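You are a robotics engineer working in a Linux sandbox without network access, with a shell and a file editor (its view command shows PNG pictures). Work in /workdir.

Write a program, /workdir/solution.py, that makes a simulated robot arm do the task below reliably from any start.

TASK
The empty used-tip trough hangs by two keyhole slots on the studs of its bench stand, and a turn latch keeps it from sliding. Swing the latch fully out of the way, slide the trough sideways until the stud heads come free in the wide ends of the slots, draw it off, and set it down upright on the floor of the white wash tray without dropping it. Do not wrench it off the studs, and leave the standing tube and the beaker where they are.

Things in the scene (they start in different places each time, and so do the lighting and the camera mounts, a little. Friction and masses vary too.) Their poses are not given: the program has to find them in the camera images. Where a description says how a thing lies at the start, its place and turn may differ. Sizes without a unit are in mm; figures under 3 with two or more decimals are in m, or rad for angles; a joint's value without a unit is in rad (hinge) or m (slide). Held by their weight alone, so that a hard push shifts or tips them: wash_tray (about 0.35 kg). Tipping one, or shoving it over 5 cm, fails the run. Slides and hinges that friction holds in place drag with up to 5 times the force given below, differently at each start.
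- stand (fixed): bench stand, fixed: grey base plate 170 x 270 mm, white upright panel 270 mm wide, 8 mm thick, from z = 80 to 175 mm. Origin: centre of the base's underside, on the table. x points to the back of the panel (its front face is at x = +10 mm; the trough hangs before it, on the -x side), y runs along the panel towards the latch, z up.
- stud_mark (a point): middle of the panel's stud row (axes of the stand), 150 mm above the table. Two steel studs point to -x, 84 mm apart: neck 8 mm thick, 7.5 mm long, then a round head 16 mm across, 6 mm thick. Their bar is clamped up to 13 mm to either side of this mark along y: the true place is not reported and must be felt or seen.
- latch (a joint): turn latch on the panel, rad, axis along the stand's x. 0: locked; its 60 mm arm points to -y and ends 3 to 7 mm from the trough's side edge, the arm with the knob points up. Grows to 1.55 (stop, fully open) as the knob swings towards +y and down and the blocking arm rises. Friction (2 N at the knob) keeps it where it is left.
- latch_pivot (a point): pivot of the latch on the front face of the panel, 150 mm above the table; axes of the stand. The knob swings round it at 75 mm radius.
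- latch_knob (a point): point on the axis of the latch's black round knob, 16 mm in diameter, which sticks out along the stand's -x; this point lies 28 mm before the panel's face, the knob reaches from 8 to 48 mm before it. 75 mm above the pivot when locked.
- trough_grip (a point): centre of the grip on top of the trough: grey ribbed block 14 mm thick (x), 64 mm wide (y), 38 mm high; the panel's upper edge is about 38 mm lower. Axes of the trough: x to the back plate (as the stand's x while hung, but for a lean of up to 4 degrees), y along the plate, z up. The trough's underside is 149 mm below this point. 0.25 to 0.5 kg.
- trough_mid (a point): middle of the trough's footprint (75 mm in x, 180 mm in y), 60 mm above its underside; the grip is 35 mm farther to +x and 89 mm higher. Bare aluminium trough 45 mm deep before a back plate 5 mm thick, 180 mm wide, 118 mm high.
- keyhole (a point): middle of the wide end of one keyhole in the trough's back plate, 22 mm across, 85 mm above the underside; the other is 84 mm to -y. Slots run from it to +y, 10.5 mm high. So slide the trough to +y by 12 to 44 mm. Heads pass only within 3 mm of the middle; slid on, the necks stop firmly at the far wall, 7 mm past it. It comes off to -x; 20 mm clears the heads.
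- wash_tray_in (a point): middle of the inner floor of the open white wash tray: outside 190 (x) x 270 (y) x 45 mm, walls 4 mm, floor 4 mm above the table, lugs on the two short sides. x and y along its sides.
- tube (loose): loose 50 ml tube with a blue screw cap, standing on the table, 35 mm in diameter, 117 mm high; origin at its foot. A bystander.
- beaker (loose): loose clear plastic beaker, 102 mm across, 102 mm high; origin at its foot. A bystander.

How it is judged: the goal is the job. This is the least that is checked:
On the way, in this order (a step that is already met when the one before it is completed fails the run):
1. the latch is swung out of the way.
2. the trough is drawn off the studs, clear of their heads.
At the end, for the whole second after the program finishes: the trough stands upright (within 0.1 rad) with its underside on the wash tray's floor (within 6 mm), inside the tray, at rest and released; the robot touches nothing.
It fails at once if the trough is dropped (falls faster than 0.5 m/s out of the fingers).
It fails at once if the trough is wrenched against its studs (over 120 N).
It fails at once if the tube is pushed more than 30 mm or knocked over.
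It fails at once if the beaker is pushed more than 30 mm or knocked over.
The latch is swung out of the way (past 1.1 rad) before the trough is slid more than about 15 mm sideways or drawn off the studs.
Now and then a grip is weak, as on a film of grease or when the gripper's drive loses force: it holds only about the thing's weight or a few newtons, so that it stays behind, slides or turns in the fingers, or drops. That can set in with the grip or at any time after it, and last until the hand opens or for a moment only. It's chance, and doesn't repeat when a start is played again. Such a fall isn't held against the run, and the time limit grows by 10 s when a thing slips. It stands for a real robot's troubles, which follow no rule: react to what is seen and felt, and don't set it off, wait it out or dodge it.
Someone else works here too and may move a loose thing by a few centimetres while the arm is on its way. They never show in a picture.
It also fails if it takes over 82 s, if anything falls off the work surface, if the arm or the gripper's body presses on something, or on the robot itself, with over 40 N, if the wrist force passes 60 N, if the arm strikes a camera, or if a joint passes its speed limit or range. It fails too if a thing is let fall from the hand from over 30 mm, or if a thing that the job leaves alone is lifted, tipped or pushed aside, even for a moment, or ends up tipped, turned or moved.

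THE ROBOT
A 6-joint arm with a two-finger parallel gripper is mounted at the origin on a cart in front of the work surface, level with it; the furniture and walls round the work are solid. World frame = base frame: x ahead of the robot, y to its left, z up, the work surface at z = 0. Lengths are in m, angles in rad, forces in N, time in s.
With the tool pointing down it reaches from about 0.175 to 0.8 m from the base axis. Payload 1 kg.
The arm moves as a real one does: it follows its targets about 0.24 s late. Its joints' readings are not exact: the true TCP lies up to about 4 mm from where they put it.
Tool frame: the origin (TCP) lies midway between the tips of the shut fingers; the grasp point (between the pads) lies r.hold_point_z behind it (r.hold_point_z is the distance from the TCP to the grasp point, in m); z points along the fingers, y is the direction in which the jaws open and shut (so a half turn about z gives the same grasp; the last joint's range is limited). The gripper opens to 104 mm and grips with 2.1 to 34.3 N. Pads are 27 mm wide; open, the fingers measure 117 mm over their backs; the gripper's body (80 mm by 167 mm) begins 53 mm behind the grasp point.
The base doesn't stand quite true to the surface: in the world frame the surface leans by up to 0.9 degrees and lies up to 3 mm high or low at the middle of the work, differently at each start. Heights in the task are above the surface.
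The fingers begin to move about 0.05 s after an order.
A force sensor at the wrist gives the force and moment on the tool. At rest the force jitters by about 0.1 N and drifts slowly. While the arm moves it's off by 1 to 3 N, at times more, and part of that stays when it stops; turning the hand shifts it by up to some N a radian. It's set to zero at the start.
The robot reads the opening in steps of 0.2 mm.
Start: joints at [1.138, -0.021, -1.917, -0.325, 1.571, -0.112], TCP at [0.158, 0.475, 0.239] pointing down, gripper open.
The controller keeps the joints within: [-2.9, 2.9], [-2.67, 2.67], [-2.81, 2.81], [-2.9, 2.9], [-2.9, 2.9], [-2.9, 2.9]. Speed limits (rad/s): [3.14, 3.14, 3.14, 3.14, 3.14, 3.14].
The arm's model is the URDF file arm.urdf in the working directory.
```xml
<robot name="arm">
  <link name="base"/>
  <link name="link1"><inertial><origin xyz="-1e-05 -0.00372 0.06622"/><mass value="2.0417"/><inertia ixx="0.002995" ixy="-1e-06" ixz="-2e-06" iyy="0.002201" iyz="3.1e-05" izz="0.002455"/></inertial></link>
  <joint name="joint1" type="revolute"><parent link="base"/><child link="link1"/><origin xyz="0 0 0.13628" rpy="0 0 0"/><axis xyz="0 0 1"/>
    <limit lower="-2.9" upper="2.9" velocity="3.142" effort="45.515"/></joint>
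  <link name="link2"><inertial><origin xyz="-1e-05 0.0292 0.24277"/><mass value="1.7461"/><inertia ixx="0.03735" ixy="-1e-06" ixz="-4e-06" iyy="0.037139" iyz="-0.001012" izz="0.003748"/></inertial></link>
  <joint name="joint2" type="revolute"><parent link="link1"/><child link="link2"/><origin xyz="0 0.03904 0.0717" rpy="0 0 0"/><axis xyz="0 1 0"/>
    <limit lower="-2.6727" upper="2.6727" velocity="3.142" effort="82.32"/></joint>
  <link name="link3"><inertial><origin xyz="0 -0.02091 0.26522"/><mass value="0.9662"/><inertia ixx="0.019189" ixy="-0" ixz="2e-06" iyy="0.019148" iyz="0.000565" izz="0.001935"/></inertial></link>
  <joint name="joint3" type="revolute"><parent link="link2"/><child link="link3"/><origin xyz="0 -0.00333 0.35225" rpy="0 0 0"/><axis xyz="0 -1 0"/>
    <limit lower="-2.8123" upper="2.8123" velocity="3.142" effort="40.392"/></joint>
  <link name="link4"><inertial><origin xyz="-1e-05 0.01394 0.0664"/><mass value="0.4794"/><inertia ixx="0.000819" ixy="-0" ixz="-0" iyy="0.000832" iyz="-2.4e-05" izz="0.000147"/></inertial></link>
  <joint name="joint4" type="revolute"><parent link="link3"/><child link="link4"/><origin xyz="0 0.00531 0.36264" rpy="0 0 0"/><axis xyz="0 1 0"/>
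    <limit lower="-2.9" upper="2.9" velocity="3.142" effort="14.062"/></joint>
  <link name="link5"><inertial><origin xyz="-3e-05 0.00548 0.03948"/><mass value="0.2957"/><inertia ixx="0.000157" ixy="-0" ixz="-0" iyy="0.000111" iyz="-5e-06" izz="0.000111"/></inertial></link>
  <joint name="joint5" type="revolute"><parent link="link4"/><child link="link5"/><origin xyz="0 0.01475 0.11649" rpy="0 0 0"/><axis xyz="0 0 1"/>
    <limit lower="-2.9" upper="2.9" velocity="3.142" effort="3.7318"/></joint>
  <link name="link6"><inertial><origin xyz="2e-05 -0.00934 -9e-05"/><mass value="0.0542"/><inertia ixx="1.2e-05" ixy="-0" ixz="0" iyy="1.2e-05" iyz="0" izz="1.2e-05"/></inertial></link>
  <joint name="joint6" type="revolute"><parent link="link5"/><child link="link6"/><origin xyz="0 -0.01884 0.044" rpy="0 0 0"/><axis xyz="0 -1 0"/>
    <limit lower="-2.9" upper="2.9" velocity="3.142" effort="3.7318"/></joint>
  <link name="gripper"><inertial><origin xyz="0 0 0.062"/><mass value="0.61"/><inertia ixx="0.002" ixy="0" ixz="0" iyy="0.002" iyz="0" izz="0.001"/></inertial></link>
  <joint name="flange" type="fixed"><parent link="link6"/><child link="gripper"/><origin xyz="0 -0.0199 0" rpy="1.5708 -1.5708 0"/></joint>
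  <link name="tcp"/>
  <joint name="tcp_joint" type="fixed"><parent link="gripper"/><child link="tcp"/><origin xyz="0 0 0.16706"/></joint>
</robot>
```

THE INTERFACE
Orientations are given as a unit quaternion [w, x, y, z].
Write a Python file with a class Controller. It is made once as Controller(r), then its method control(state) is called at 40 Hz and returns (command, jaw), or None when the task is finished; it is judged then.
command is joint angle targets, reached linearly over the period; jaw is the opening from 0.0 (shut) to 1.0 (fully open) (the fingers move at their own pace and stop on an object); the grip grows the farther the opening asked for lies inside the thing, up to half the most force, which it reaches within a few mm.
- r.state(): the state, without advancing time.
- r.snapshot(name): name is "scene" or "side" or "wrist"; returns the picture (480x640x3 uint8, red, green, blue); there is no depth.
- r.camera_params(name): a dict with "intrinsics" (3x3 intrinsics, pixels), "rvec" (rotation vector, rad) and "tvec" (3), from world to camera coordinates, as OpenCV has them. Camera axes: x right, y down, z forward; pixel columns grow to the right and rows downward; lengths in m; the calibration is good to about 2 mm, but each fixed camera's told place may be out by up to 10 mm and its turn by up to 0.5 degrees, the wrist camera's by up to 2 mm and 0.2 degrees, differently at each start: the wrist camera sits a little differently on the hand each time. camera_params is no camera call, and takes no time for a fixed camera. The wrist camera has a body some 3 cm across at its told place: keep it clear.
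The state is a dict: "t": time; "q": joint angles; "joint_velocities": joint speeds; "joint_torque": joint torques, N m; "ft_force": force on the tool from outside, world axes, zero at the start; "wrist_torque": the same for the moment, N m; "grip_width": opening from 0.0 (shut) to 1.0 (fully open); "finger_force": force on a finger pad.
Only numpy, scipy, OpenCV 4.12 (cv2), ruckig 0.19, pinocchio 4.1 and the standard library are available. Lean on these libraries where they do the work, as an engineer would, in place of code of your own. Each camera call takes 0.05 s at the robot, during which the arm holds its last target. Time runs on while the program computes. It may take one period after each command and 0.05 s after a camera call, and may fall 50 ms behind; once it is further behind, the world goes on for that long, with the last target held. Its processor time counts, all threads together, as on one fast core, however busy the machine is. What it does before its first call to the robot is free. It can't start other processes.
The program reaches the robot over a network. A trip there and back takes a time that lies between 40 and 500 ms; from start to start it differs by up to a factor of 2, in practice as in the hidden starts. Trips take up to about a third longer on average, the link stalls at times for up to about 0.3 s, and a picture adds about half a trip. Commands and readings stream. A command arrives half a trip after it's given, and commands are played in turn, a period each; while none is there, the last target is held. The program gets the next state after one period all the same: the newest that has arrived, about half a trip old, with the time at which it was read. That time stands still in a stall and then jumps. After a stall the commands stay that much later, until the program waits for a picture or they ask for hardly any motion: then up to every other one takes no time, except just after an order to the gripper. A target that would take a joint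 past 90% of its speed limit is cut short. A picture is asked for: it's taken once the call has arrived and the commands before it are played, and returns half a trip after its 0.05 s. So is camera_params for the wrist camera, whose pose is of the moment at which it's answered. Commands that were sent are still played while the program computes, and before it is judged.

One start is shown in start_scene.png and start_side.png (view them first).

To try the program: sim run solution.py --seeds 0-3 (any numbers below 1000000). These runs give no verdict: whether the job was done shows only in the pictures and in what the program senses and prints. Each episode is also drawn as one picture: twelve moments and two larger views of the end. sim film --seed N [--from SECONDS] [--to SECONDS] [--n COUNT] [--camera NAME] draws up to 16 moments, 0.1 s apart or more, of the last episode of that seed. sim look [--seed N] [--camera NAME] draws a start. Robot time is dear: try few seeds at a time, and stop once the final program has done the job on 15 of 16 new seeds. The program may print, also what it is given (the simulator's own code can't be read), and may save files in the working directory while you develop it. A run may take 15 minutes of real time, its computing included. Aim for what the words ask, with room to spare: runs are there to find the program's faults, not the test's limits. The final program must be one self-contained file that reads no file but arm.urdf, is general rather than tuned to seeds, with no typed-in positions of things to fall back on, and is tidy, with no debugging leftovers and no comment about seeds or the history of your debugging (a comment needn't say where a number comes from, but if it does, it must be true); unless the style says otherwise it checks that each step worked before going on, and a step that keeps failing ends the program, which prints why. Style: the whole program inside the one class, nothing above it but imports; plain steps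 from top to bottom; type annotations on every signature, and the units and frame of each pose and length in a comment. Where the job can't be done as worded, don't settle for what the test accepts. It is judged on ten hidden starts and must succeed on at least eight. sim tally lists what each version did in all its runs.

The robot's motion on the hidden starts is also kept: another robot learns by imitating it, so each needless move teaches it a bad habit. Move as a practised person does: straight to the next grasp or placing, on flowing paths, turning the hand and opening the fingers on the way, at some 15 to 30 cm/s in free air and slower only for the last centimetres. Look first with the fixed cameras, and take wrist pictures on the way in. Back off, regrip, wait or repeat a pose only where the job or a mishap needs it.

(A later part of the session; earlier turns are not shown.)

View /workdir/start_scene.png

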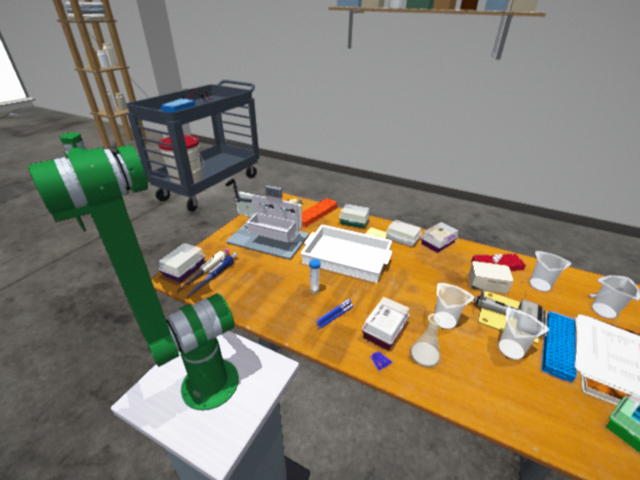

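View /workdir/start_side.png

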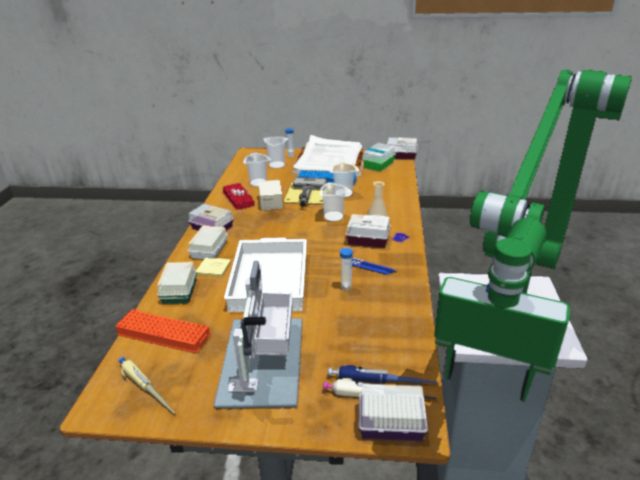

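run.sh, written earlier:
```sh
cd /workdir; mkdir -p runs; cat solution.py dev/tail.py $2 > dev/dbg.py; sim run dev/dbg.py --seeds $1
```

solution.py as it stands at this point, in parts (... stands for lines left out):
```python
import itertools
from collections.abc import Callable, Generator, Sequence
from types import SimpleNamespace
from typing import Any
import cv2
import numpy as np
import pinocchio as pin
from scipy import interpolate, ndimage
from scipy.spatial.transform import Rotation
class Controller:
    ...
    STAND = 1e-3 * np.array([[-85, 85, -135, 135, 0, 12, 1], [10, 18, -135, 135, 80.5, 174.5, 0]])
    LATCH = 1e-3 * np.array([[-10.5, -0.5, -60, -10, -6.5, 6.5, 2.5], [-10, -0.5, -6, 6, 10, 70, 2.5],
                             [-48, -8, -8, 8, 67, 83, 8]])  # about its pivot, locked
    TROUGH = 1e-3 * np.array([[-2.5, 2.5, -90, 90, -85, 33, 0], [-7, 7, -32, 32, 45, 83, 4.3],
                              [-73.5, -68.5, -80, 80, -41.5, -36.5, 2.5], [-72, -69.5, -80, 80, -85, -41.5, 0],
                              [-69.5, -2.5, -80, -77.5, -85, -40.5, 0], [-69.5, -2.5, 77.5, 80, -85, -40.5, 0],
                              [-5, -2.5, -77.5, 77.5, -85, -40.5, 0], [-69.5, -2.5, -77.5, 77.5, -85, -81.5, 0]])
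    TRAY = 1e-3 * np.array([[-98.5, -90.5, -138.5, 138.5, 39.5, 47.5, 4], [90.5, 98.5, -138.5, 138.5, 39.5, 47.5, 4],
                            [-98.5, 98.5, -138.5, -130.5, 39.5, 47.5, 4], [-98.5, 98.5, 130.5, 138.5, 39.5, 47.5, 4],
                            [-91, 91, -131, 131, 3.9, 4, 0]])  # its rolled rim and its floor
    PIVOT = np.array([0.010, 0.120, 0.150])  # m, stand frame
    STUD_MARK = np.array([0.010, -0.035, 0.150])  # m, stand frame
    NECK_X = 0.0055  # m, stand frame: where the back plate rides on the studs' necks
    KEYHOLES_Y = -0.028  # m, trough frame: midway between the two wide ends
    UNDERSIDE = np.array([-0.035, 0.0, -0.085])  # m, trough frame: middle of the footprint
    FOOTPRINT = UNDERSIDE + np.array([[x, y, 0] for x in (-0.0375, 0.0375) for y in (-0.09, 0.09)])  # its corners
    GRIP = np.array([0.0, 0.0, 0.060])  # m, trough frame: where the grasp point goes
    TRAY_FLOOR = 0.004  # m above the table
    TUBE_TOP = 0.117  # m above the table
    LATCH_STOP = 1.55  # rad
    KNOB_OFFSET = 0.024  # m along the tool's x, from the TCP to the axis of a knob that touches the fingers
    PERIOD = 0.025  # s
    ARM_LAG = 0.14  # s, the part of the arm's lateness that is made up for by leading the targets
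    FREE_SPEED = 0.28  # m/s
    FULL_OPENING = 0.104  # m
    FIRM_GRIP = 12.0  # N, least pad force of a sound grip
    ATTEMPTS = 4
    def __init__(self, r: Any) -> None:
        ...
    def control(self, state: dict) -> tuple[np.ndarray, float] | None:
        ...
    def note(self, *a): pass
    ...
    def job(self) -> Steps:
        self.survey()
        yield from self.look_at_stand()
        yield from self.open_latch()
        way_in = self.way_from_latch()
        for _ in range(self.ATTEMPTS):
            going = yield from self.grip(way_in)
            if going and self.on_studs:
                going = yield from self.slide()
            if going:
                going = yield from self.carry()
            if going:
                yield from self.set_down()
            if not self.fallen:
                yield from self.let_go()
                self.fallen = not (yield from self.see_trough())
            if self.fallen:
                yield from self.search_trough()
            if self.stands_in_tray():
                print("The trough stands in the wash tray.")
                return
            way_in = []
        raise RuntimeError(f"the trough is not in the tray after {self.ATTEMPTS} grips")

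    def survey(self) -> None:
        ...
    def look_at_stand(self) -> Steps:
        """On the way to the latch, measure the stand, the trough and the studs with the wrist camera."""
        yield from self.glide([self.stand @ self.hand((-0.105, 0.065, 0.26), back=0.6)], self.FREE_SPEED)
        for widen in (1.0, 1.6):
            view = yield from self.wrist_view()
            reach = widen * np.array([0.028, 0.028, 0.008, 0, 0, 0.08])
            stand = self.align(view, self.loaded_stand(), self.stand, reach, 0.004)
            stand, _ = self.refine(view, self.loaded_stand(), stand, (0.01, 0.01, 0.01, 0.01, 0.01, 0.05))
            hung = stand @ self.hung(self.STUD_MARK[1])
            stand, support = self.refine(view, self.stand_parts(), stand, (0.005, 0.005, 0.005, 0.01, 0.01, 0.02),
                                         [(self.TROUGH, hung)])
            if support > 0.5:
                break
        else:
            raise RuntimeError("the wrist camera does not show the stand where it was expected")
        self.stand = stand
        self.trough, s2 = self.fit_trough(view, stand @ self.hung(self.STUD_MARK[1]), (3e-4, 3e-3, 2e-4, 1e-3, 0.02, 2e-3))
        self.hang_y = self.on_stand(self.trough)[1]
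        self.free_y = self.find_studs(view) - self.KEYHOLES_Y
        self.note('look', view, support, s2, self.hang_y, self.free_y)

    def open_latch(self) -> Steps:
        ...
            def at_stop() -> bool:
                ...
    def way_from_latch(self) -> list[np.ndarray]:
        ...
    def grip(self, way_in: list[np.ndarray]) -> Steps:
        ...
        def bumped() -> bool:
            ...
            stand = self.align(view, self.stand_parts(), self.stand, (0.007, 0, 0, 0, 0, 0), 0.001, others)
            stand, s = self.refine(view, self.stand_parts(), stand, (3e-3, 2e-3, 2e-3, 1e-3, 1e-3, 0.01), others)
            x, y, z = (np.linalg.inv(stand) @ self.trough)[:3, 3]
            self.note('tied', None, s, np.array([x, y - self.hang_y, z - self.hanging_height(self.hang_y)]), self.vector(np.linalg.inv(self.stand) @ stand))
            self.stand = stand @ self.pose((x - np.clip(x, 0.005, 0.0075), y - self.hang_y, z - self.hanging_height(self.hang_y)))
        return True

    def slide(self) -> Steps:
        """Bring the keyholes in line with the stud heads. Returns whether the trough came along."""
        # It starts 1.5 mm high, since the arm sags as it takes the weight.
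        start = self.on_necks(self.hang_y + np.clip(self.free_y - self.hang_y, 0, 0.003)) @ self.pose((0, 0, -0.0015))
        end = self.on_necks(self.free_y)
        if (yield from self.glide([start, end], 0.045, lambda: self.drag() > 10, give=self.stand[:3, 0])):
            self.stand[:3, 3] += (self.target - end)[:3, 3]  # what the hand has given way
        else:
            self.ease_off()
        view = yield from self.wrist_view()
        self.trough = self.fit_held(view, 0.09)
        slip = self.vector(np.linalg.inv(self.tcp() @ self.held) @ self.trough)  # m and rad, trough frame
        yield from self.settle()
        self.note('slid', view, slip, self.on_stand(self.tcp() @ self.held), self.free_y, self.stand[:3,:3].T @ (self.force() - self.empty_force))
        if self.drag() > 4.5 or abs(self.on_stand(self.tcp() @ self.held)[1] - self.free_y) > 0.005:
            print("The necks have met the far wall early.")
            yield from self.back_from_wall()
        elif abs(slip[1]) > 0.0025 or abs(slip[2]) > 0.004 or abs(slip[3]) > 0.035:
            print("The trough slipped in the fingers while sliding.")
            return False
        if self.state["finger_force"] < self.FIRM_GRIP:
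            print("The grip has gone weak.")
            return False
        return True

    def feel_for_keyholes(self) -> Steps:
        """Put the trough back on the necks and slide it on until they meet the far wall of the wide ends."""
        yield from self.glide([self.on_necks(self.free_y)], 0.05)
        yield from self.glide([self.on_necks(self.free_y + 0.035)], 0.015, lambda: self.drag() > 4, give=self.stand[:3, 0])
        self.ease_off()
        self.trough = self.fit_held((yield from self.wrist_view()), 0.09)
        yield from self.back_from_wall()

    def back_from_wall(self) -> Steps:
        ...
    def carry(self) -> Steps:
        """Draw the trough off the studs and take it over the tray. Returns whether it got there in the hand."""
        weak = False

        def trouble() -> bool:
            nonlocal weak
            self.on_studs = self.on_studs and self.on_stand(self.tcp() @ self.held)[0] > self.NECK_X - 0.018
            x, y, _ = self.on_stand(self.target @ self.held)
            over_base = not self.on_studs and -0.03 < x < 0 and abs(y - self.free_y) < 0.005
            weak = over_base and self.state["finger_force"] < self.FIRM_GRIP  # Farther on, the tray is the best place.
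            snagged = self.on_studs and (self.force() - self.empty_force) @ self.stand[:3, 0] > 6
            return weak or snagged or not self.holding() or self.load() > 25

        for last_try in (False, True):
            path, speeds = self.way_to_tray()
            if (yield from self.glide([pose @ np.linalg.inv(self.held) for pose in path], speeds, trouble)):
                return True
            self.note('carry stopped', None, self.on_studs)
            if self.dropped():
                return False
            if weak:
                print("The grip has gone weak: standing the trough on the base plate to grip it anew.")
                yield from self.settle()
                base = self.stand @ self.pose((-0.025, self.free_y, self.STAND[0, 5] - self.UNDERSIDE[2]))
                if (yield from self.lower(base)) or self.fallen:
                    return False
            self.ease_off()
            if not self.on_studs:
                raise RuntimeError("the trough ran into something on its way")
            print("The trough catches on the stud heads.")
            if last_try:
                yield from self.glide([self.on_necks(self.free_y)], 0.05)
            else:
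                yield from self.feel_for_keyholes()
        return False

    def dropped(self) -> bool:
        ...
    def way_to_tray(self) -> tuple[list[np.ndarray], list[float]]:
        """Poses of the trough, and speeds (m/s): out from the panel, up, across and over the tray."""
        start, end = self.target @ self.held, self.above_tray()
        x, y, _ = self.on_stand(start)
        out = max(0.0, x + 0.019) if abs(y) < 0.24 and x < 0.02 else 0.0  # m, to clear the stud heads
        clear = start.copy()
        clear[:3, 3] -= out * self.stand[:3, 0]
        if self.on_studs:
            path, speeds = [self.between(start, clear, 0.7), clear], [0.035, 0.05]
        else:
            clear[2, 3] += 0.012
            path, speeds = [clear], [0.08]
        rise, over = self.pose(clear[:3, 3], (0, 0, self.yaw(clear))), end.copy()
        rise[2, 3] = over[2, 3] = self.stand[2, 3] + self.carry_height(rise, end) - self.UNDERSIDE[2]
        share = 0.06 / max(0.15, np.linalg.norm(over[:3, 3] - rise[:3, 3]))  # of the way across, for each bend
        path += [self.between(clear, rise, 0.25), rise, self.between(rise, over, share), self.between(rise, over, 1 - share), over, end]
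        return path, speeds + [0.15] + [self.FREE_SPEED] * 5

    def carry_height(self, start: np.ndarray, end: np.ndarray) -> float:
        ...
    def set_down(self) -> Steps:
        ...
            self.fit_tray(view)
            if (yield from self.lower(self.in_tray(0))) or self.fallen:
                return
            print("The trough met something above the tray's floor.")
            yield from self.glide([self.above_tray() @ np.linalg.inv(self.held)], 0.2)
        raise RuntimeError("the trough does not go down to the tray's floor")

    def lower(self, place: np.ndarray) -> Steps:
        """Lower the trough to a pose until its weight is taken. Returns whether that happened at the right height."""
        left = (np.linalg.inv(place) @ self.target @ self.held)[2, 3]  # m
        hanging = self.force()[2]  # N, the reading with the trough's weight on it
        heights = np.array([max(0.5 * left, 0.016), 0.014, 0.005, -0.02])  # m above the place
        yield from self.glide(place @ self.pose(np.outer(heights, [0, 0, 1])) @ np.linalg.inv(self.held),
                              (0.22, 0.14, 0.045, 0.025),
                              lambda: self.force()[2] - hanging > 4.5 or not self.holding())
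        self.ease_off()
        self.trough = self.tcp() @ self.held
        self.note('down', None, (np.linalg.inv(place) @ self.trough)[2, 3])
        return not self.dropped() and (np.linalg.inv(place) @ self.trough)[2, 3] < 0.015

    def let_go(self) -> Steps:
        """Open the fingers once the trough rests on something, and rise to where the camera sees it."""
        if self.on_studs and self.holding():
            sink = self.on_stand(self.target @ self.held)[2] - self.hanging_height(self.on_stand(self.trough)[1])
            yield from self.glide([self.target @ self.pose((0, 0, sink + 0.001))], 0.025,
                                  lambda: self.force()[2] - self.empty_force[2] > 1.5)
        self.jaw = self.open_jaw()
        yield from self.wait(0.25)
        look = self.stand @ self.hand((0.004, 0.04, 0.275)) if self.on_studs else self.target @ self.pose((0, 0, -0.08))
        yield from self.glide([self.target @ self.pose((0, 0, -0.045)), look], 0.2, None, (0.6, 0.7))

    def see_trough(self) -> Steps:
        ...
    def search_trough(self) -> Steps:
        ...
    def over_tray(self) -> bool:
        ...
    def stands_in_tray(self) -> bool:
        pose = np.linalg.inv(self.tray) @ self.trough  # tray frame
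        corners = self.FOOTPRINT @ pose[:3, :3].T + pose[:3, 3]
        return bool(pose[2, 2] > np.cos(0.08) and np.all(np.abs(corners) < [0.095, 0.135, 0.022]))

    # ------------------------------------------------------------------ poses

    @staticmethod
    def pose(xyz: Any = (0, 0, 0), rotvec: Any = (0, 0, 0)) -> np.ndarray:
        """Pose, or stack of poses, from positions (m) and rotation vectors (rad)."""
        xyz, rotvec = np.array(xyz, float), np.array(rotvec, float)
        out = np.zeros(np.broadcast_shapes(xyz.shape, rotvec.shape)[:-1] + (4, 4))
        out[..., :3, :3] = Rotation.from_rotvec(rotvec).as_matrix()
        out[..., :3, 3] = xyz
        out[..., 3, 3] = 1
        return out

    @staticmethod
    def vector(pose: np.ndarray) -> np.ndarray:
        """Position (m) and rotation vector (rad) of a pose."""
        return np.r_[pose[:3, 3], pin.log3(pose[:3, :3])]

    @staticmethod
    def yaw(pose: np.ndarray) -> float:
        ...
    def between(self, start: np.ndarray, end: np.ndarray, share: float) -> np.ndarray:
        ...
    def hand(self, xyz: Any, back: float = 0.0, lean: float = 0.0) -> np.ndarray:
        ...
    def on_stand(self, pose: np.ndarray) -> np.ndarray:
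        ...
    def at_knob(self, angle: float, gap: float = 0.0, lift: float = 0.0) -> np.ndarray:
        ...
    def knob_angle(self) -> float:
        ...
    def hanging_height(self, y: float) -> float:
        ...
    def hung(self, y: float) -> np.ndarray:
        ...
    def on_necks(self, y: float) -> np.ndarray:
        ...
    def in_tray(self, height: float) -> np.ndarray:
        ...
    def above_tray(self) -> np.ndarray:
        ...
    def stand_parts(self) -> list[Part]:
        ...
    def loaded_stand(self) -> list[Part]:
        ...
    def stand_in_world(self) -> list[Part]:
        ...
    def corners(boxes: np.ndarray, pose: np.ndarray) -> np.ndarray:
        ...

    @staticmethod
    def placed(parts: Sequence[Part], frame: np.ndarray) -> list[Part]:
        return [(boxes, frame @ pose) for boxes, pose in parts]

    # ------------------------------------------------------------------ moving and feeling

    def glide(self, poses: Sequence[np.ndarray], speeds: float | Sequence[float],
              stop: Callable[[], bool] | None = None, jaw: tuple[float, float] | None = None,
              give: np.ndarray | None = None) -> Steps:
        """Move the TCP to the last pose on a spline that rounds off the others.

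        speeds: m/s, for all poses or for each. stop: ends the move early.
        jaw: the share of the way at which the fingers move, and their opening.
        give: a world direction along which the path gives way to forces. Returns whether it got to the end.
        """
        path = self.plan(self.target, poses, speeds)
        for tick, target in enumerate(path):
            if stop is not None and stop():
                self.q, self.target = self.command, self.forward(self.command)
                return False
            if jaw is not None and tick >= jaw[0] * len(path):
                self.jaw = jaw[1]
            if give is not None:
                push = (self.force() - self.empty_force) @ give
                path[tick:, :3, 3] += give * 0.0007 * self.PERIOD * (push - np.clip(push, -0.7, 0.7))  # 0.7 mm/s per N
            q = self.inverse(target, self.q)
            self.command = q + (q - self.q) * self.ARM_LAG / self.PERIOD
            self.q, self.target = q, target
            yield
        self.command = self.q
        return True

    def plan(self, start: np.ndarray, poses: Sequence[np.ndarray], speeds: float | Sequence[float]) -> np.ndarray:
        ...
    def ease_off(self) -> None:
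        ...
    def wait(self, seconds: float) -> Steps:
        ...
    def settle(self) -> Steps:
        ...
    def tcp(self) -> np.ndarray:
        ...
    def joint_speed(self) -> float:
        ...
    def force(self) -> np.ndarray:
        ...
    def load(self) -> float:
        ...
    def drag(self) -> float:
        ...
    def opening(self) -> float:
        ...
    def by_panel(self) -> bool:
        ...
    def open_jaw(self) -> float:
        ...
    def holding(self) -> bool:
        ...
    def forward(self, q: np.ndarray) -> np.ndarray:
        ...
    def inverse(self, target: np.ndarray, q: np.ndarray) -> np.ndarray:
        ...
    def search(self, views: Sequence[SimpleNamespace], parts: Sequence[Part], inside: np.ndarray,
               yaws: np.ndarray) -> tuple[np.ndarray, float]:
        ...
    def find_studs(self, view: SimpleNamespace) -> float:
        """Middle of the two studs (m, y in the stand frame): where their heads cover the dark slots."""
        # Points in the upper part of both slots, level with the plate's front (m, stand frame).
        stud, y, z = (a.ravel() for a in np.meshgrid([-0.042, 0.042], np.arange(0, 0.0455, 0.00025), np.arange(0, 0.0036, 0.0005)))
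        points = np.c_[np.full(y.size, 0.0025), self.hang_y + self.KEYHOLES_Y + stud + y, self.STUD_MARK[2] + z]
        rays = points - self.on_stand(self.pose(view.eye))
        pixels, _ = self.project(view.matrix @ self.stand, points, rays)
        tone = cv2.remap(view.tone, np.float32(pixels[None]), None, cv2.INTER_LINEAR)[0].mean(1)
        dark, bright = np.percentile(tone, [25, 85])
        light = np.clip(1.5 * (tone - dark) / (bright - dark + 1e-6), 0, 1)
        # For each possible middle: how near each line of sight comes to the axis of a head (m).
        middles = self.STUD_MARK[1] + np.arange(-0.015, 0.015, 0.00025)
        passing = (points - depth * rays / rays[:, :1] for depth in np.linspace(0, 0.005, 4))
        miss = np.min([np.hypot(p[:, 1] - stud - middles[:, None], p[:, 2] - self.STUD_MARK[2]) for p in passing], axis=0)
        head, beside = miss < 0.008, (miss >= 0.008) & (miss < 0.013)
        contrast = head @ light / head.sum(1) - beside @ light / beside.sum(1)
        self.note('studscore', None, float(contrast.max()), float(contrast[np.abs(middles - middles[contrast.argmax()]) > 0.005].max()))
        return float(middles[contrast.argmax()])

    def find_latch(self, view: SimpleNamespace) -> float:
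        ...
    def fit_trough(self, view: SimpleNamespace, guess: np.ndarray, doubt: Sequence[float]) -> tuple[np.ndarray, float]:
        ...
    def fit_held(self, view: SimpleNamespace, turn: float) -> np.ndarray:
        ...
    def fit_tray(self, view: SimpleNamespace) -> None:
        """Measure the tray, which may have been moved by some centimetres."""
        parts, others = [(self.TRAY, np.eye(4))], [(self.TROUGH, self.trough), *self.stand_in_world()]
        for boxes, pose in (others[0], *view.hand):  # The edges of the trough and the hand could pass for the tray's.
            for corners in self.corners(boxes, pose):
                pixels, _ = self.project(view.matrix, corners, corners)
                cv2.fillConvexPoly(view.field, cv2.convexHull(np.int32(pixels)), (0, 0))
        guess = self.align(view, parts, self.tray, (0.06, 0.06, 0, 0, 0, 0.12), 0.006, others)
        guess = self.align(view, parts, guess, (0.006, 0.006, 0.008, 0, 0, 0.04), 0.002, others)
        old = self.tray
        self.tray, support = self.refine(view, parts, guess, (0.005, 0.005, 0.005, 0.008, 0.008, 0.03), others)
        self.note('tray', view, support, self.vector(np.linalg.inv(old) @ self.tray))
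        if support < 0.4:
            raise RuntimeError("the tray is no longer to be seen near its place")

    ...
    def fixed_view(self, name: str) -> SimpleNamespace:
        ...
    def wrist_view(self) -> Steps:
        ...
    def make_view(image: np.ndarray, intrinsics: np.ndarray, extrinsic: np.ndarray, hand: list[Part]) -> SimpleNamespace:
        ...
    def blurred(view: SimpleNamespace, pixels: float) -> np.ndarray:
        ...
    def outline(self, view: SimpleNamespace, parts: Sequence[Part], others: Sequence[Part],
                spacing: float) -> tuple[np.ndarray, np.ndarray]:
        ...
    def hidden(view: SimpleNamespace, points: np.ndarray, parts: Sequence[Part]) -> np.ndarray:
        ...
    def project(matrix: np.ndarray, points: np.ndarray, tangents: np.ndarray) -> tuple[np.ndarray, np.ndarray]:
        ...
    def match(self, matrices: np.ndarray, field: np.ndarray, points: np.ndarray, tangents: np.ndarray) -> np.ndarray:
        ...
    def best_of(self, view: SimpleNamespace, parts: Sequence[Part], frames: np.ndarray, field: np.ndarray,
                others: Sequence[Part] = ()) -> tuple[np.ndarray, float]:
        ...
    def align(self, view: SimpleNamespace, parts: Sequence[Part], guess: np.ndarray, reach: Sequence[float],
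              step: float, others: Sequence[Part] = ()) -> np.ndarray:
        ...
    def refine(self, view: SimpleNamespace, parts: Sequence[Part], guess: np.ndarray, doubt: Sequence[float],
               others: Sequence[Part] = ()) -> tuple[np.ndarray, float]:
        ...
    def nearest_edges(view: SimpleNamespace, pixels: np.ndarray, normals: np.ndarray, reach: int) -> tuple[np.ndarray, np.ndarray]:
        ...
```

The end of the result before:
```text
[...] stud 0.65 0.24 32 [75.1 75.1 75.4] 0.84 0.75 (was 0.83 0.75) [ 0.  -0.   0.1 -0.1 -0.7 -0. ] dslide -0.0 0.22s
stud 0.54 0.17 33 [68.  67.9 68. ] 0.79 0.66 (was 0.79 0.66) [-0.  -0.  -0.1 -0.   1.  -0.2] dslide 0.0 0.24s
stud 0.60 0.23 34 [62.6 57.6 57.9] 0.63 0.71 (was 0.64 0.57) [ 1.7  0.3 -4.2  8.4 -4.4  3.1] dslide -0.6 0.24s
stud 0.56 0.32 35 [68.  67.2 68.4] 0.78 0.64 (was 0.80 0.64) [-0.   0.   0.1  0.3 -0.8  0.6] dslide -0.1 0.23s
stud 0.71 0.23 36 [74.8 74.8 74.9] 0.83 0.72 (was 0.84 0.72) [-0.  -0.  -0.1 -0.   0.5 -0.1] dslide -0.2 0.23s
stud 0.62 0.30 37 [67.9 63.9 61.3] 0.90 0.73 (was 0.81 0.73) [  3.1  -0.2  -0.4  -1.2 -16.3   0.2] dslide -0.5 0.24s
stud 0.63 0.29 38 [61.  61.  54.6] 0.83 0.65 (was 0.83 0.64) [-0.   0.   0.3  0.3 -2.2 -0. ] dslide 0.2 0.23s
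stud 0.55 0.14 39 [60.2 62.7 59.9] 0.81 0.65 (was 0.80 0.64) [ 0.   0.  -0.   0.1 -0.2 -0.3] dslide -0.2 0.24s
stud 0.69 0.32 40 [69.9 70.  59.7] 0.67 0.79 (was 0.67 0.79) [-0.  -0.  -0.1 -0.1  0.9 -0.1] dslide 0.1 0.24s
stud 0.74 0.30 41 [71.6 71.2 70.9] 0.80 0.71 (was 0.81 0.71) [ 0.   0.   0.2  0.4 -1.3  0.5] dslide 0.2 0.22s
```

```bash
cd /workdir; python3 - <<'E'
exec(open('dev/ed.py').read())
rep("> 0.35:\n                return","> 0.28:\n                return")
sec("            reach = widen *","        self.trough, s2 =",'''            reach = widen * np.array([0.024, 0.024, 0.012, 0, 0, 0.08])  # m and rad
            stand = self.align(view, self.loaded_stand(), self.stand, reach, 0.004)
            stand, support = self.refine_in_depth(view, self.loaded_stand(), stand)
            if support > 0.48:
                break
        else:
            raise RuntimeError("the wrist camera does not show the stand where it was expected")
        self.stand, _ = self.refine(view, self.stand_parts(), stand, (0.005, 0.005, 0.005, 0.01, 0.01, 0.02),
                                    [(self.TROUGH, stand @ self.hung(self.STUD_MARK[1]))])
''')
rep("self.fit_trough(view, stand @ self.hung(self.STUD_MARK[1]),","self.fit_trough(view, self.stand @ self.hung(self.STUD_MARK[1]),")
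rep('''    @staticmethod
    def nearest_edges''','''    def refine_in_depth(self, view: SimpleNamespace, parts: Sequence[Part], guess: np.ndarray,
                        others: Sequence[Part] = ()) -> tuple[np.ndarray, float]:
        """The best of several fits of a thing on the table, begun nearer and farther along the line of sight."""
        fits = []
        for share in (-0.02, 0.0, 0.02):
            pose = self.pose(share * (view.eye - guess[:3, 3])) @ guess
            for _ in range(2):
                pose, support = self.refine(view, parts, pose, (0.01, 0.01, 0.01, 0.01, 0.01, 0.05), others)
            fits.append((pose, support))
        return max(fits, key=lambda fit: fit[1])

    @staticmethod
    def nearest_edges''')
rep("self.refine(view, parts, guess, (0.005, 0.005, 0.005, 0.008, 0.008, 0.03), others)","self.refine_in_depth(view, parts, guess, others)")
rep("(0.006, 0.006, 0.008, 0, 0, 0.04), 0.002, others)","(0.006, 0.006, 0.012, 0, 0, 0.03), 0.003, others)")
sec("    def grip(","    def slide(",'''    def reach_for_grip(self, way_in: list[np.ndarray]) -> Steps:
        """Bring the open fingers round the grip block, by way of the given TCP poses. Returns whether they got there."""
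        if self.on_studs:  # Aim between where the block leans and where it stands once the fingers swing it upright.
            self.trough = self.stand @ self.pose((self.NECK_X - 0.003, self.hang_y, self.hanging_height(self.hang_y)))
        spot = self.GRIP  # m, trough frame
        if self.by_panel():  # The rear finger must pass between the stud heads.
            studs = self.free_y + self.KEYHOLES_Y + np.array([-0.042, 0.042])  # m, y in the stand frame
            spot = max((self.GRIP + [0, y, 0] for y in (-0.015, 0.015)),
                       key=lambda point: np.abs(self.on_stand(self.trough @ self.pose(point))[1] - studs).min())
        grasp = self.trough @ self.hand(spot) @ self.pose((0, 0, self.r.hold_point_z))
        self.held = np.linalg.inv(grasp) @ self.trough
        if way_in:
            path = [*way_in, grasp @ self.pose((0.02, 0, -0.055)), grasp]
            speeds = [self.FREE_SPEED] * (len(path) - 1) + [0.08]
        else:  # After a mishap, feel the way down.
            path, speeds = [grasp @ self.pose((0, 0, -h)) for h in (0.07, 0.055, 0.04, 0)], [0.2, 0.1, 0.04, 0.04]
            self.empty_force = self.force()

        def bumped() -> bool:
            return np.linalg.norm((self.tcp() - grasp)[:3, 3]) < 0.06 and self.load() > (12 if way_in else 7)

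        if (yield from self.glide(path, speeds, bumped, jaw=(0.5 if way_in else 0.0, self.open_jaw()))):
            return True
        print("The hand met something on its way to the grip.")
        self.ease_off()
        return False

    def grip(self) -> Steps:
        """Shut the fingers and see how the trough sits between them. Returns whether it is firmly held."""
        for last_try in (False, True):
            readings = []  # N, before the pads touch
            for tick in range(40):
                if self.opening() < 0.018:
                    break
                self.jaw = max(0.0, 0.22 - 0.03 * tick)
                readings.append(self.force())
                before = self.tcp()
                yield
            self.empty_force = np.median(readings, axis=0)
            view = yield from self.wrist_view()
            # The hand gives a little as the pads close, and takes the trough along the studs with it.
            self.hang_y += (self.on_stand(self.tcp()) - self.on_stand(before))[1]
            self.note('dragged', None, self.on_stand(self.tcp()) - self.on_stand(before), self.stand[:3,:3].T @ (self.force() - self.empty_force))
            if self.holding() and self.state["finger_force"] > self.FIRM_GRIP:
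                break
            print("The grip is not firm.")
            if last_try or not self.holding():
                return False
            self.jaw = self.open_jaw()
            yield from self.wait(0.5)
        self.trough = self.fit_held(view, 0.0)
        self.note('gripped', view, self.vector(np.linalg.inv(self.tcp() @ self.held) @ self.trough))
        self.held = np.linalg.inv(self.tcp()) @ self.trough
        if self.on_studs:  # Tie the stand to the trough in this picture, so that the errors of arm and camera cancel.
            others = [(self.TROUGH, self.trough)]
            stand = self.align(view, self.stand_parts(), self.stand, (0.007, 0, 0, 0, 0, 0), 0.001, others)
            stand, s = self.refine(view, self.stand_parts(), stand, (3e-3, 2e-3, 2e-3, 1e-3, 1e-3, 0.01), others)
            seen = (np.linalg.inv(stand) @ self.trough)[:3, 3]  # m, stand frame
            known = [np.clip(seen[0], 0.0045, 0.0075), self.hang_y, self.hanging_height(self.hang_y)]
            self.note('tied', None, s, seen[0], seen - known, self.vector(np.linalg.inv(self.stand) @ stand)[[0,5]])
            self.stand = stand @ self.pose(seen - known)
        return True

''')
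rep('''            for tick in range(40):
                if self.opening() < 0.018:
                    break
                self.jaw = max(0.0, 0.22 - 0.03 * tick)
                readings.append(self.force())
                before = self.tcp()
                yield
''','''            for tick in range(40):
                self.jaw = max(0.0, 0.22 - 0.03 * tick)
                readings.append(self.force())
                before = self.tcp()
                yield
                if self.jaw == 0 and self.opening() < 0.018:
                    break
''')
rep("            going = yield from self.grip(way_in)\n","            going = yield from self.reach_for_grip(way_in)\n            if going:\n                going = yield from self.grip()\n")
rep('''        yield from self.glide([self.on_necks(self.free_y)], 0.05)
        yield from self.glide([self.on_necks(self.free_y + 0.035)]''','''        yield from self.glide([self.on_necks(self.free_y)], 0.05)
        yield from self.wait(0.3)
        yield from self.settle()
        yield from self.glide([self.on_necks(self.free_y + 0.035)]''')
rep("return float(middles[contrast.argmax()])","return float(middles[contrast.argmax()]) + 0.0005  # The heads' shadows and flanks make them seem that much to -y.")
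rep("return float(middles[contrast.argmax()]) + 0.0005  # The heads' shadows and flanks make them seem that much to -y.","return float(middles[contrast.argmax()])")
rep("head, beside = miss < 0.008, (miss >= 0.008) & (miss < 0.013)","head, beside = miss < 0.008, (miss >= 0.008) & (miss < 0.013)")
rep("self.find_studs(view) - self.KEYHOLES_Y","self.find_studs(view) - self.KEYHOLES_Y + 0.0005  # towards the side where an error is felt")
rep("self.find_studs(view) - self.KEYHOLES_Y + 0.0005  # towards the side where an error is felt","self.find_studs(view) - self.KEYHOLES_Y + 0.0005  # The picture tends to read that much short.")
rep('''        for last_try in (False, True):
            path, speeds = self.way_to_tray()
            if (yield from self.glide([pose @ np.linalg.inv(self.held) for pose in path], speeds, trouble)):''','''        def pulling_hard() -> bool:
            asked, got = (self.NECK_X - self.on_stand(pose @ self.held)[0] for pose in (self.target, self.tcp()))  # m
            return self.on_studs and asked > 0.012 and got < 0.004

        for last_try in (False, True):
            path, speeds = self.way_to_tray()
            if (yield from self.glide(np.array(path) @ np.linalg.inv(self.held), speeds, trouble, pause=pulling_hard)):''')
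rep("[0.035, 0.05]","[0.028, 0.055]")
sec("    def glide(","    def plan(",'''    def glide(self, poses: Sequence[np.ndarray], speeds: float | Sequence[float], stop: Callable[[], bool] = bool,
              pause: Callable[[], bool] = bool, jaw: tuple[float, float] | None = None,
              give: np.ndarray | None = None) -> Steps:
        """Move the TCP to the last pose on a spline that rounds off the others. Returns whether it got to the end.

        speeds: m/s, for all poses or for each.
        stop: ends the move early. pause: holds it up, for a second at most.
        jaw: the share of the way at which the fingers move, and their opening (0 to 1).
        give: a world direction along which the path gives way to forces.
        """
        path, tick, paused = self.plan(self.target, poses, speeds), 0, 0.0
        while tick < len(path):
            if stop():
                self.q, self.target = self.command, self.forward(self.command)
                return False
            if jaw is not None and tick >= jaw[0] * len(path):
                self.jaw = jaw[1]
            if give is not None:
                push = (self.force() - self.empty_force) @ give  # N
                path[tick:, :3, 3] += give * 0.0007 * self.PERIOD * (push - np.clip(push, -0.7, 0.7))  # 0.7 mm/s per N
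            q = self.inverse(path[tick], self.q)
            self.command = q + (q - self.q) * self.ARM_LAG / self.PERIOD
            self.q, self.target = q, path[tick]
            yield
            if paused < 1.0 and pause():
                paused += self.PERIOD
            else:
                tick += 1
        self.command = self.q
        return True

''')
rep("stop: Callable[[], bool] = bool,\n              pause: Callable[[], bool] = bool,","stop: Callable[[], bool] | None = None,\n              pause: Callable[[], bool] | None = None,")
rep("            if stop():","            if stop is not None and stop():")
rep("if paused < 1.0 and pause():","if pause is not None and paused < 1.0 and pause():")
rep("0.2, None, (0.6, 0.7))","0.2, jaw=(0.6, 0.7))")
sec("    def lower(","    def let_go",'''    def lower(self, place: np.ndarray) -> Steps:
        """Lower the trough to a pose until its weight is taken. Returns whether that happened at the right height."""
        hanging = self.force()[2]  # N, the reading with the trough's weight on it
        for _ in range(self.ATTEMPTS):
            left = (np.linalg.inv(place) @ self.target @ self.held)[2, 3]  # m
            heights = np.minimum([max(0.5 * left, 0.016), 0.014, 0.005, -0.02], left - 0.001 * np.arange(1, 5))  # m
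            yield from self.glide(place @ self.pose(np.outer(heights, [0, 0, 1])) @ np.linalg.inv(self.held),
                                  (0.22, 0.14, 0.045, 0.025),
                                  lambda: self.force()[2] - hanging > 4.5 or not self.holding())
            self.ease_off()
            yield from self.wait(0.1)
            if self.force()[2] - hanging > 1.8 or not self.holding():  # A real contact lasts.
                break
        self.trough = self.tcp() @ self.held
        self.note('down', None, (np.linalg.inv(place) @ self.trough)[2, 3])
        return not self.dropped() and (np.linalg.inv(place) @ self.trough)[2, 3] < 0.015

''')
save()
E
cat > dev/brief.sh <<'E'
grep -vE "drawn|gripped|above|printed|saved|found" dev/out.txt | cut -c1-190 | sed 's/peaks (.*limit)//' | awk '/^seed/{printf "\n"} /held|survey|studscore|look|latch|down|tray 0/{printf "%s %s %s|",$2,$3,$4; next} {print}'
E
bash dev/run.sh 27-28 > dev/out.txt;  bash dev/run.sh 34-41 >> dev/out.txt; bash dev/brief.sh
```

```text

seed 27: ran (22.25 s, 0.95 s of it while the program computed)
  : {'wrist_N': 17.21, 'joint_speed': 0.4}; upsets: ['wash_tray was moved 32 mm at 16.9 s']
survey 0.4312 0.652|studscore 0.5652 0.3215|look 0.6746 0.6296|latch 1.5147 6.9123|    11.45 dragged [-0.0011 -0.0018  0.    ] [-5.1318  0.2109  4.1905]
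held 0.7639 |    11.45 tied 0.8985 0.0063 [ 0.     -0.0023  0.0001] [-0.0047 -0.    ]
held 0.8557 |    12.70 slid [ 0.0009  0.0001  0.0005  0.0032 -0.0144 -0.0013] [ 0.0055 -0.011   0.1492] -0.0122 [-0.0961  0.14   -3.4194]
held 0.9112 |tray 0.8956 [-0.0224|down -0.0015 |tray 0.9321 [|    The trough stands in the wash tray.

seed 28: ran (19.42 s, 0.92 s of it while the program computed)
  : {'wrist_N': 19.66, 'joint_speed': 0.43}
survey 0.4825 0.583|studscore 0.6218 0.2953|look 0.6063 0.649|latch 1.5111 12.6359|    9.90 dragged [ 0.0001 -0.     -0.0001] [-0.3829  0.132   0.5163]
held 0.8359 |    9.90 tied 0.8712 0.0048 [ 0.     -0.0006  0.0025] [-0.0027  0.0003]
held 0.8495 |    11.12 slid [ 0.     -0.      0.0006  0.0025 -0.0009  0.0004] [ 0.0049 -0.0125  0.1493] -0.0127 [-0.0865 -0.1818 -3.9694]
held 0.8748 |tray 0.8868 [|down -0.0017 |tray 0.9144 [-0.0004|    The trough stands in the wash tray.
2 run

seed 34: ran (20.02 s, 0.88 s of it while the program computed)
  : {'wrist_N': 23.78, 'joint_speed': 0.41}
survey 0.4874 0.5794|studscore 0.6907 0.2773|look 0.6131 0.6719|latch 1.586 9.3851|    10.32 dragged [ 0.0004 -0.0001 -0.    ] [ 2.406   0.6602 -1.2712]
held 0.7682 |    10.32 tied 0.8944 0.004 [-0.0005 -0.0012  0.0006] [-0.0006 -0.0022]
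held 0.7908 |    11.93 slid [-0.0005  0.0002  0.0001 -0.0011  0.0073  0.0017] [0.0051 0.005  0.1498] 0.0035 [-0.2044  0.0131 -4.2195]
held 0.9084 |tray 0.861 [|down -0.0022 |tray 0.9192 [-0.0007|    The trough stands in the wash tray.

seed 35: ran (21.97 s, 0.81 s of it while the program computed)
  : {'wrist_N': 11.84, 'joint_speed': 0.43}; upsets: ['wash_tray was moved 22 mm at 2.8 s']
survey 0.4788 0.6129|studscore 0.7129 0.2416|look 0.7886 0.7841|latch 1.579 10.4803|    11.91 dragged [-0.0001 -0.0002  0.    ] [-0.4098  0.1134  0.2463]
held 0.9318 |    11.91 tied 0.7075 0.008 [ 0.0005 -0.      0.0007] [-0.0046 -0.0025]
held 0.9113 |    13.35 slid [ 0.     -0.     -0.0002  0.0004 -0.0001  0.0001] [0.0051 0.0006 0.1495] 0.0005 [-0.1288 -0.019  -3.38  ]
held 0.896 |tray 0.914 [|down -0.0019 |tray 0.9519 [0.0001|    The trough stands in the wash tray.

seed 36: ran (19.44 s, 0.92 s of it while the program computed)
  : {'wrist_N': 24.94, 'joint_speed': 0.42}
survey 0.511 0.5627|studscore 0.6892 0.3106|look 0.7102 0.7126|latch 1.5317 11.8896|    10.26 dragged [0.0001 0.0001 0.    ] [-0.6044 -0.1043  0.5744]
held 0.8557 |    10.26 tied 0.7765 0.0066 [ 0.     -0.0007  0.0009] [-0.0033 -0.0031]
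held 0.8282 |    11.54 slid [ 0.     -0.      0.0002 -0.0007 -0.0008  0.0004] [ 0.005  -0.0124  0.1494] -0.013 [ 0.1943 -0.1252 -3.7359]
held 0.9044 |tray 0.8819 [-0.0023|down 0.011 |tray 0.8789 [-0.0007|    The trough stands in the wash tray.

seed 37: ran (22.12 s, 0.98 s of it while the program computed)
  : {'wrist_N': 12.44, 'joint_speed': 0.41}
survey 0.5053 0.6079|studscore 0.5909 0.176|look 0.6865 0.7308|latch 1.592 10.6743|    11.19 dragged [-0.0002 -0.0005 -0.    ] [-0.4044  0.4667  0.3517]
held 0.9364 |    11.19 tied 0.7906 0.0057 [ 0.     -0.0003  0.0008] [-0.0027 -0.0048]
held 0.9386 |    12.67 slid [ 0.0001  0.0002 -0.      0.0012 -0.0013 -0.0007] [0.0055 0.0018 0.1499] 0.0018 [-0.2327 -0.1116 -4.9242]
held 0.9052 |tray 0.9181 [-0.0039|down -0.0022 |tray 0.9424 [|    The trough stands in the wash tray.

seed 38: ran (19.45 s, 0.98 s of it while the program computed)
  : {'wrist_N': 15.86, 'joint_speed': 0.41}; upsets: ['wash_tray was moved 34 mm at 13.7 s']
survey 0.4823 0.6326|studscore 0.8015 0.2063|look 0.718 0.704|latch 1.584 7.5806|    10.26 dragged [ 0.0001 -0.0001 -0.0001] [-0.4389  0.2794  1.0462]
held 0.8787 |    10.26 tied 0.8149 0.0044 [-0.0001  0.0001  0.001 ] [-0.0013 -0.0016]
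held 0.8956 |    11.49 slid [ 0.0001 -0.      0.0003  0.0016 -0.0015 -0.0005] [ 0.0055 -0.0188  0.1494] -0.018 [ 0.1938 -0.2051 -2.8934]
held 0.8654 |tray 0.8791 [|down -0.002 |tray 0.9368 [|    The trough stands in the wash tray.

seed 39: ran (21.57 s, 0.92 s of it while the program computed)
  : {'wrist_N': 16.31, 'joint_speed': 0.4}
survey 0.4921 0.5728|studscore 0.6616 0.2404|look 0.7127 0.7424|latch 1.5672 9.262|    10.69 dragged [-0.0004 -0.0016 -0.    ] [0.546  0.8151 0.0592]
held 0.9065 |    10.69 tied 0.7333 0.007 [ 0.     -0.0007  0.0008] [-0.0032  0.    ]
held 0.9109 |    12.06 slid [-0.      0.0001 -0.0001  0.0025  0.0007 -0.0002] [ 0.0046 -0.0007  0.1491] -0.0007 [-0.0245  0.0371 -3.5633]
held 0.8616 |tray 0.9248 [-0.0163|down 0.0 |tray 0.9376 [-0.|    The trough stands in the wash tray.

seed 40: ran (21.15 s, 0.82 s of it while the program computed)
  : {'wrist_N': 15.05, 'joint_speed': 0.43}
survey 0.4668 0.5633|studscore 0.7858 0.2029|look 0.6983 0.7406|latch 1.5472 10.0253|    11.01 dragged [ 0.0001 -0.     -0.0001] [-0.6414  0.3929  0.9065]
held 0.8512 |    11.01 tied 0.661 0.006 [ 0.     -0.0005  0.0005] [-0.0043 -0.0001]
held 0.8528 |    12.38 slid [-0.0003 -0.      0.0003  0.0007  0.0033 -0.0005] [ 0.0047 -0.0182  0.149 ] -0.018 [-0.0363 -0.1605 -3.7832]
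held 0.7703 |tray 0.8595 [-0.0012|down -0.0029 |tray 0.9047 [|    The trough stands in the wash tray.

seed 41: ran (19.41 s, 0.92 s of it while the program computed)
  : {'wrist_N': 15.11, 'joint_speed': 0.41}; upsets: ['wash_tray was moved 15 mm at 14.0 s']
survey 0.5046 0.514|studscore 0.5601 0.2188|look 0.6156 0.602|latch 1.5804 8.5569|    9.90 dragged [ 0.0005 -0.0001  0.    ] [ 3.4266  0.9964 -0.5258]
held 0.8116 |    9.90 tied 0.9461 0.0044 [-0.0001 -0.0003  0.0013] [ 0.0001 -0.0005]
held 0.825 |    11.26 slid [-0.0005 -0.      0.0001  0.0004  0.0072 -0.0001] [ 0.005  -0.0003  0.1497] -0.0015 [-0.0428  0.089  -2.7593]
held 0.819 |tray 0.835 [-0.0026|down -0.0022 |tray 0.8503 [-0.0002|    The trough stands in the wash tray.
8 run
```

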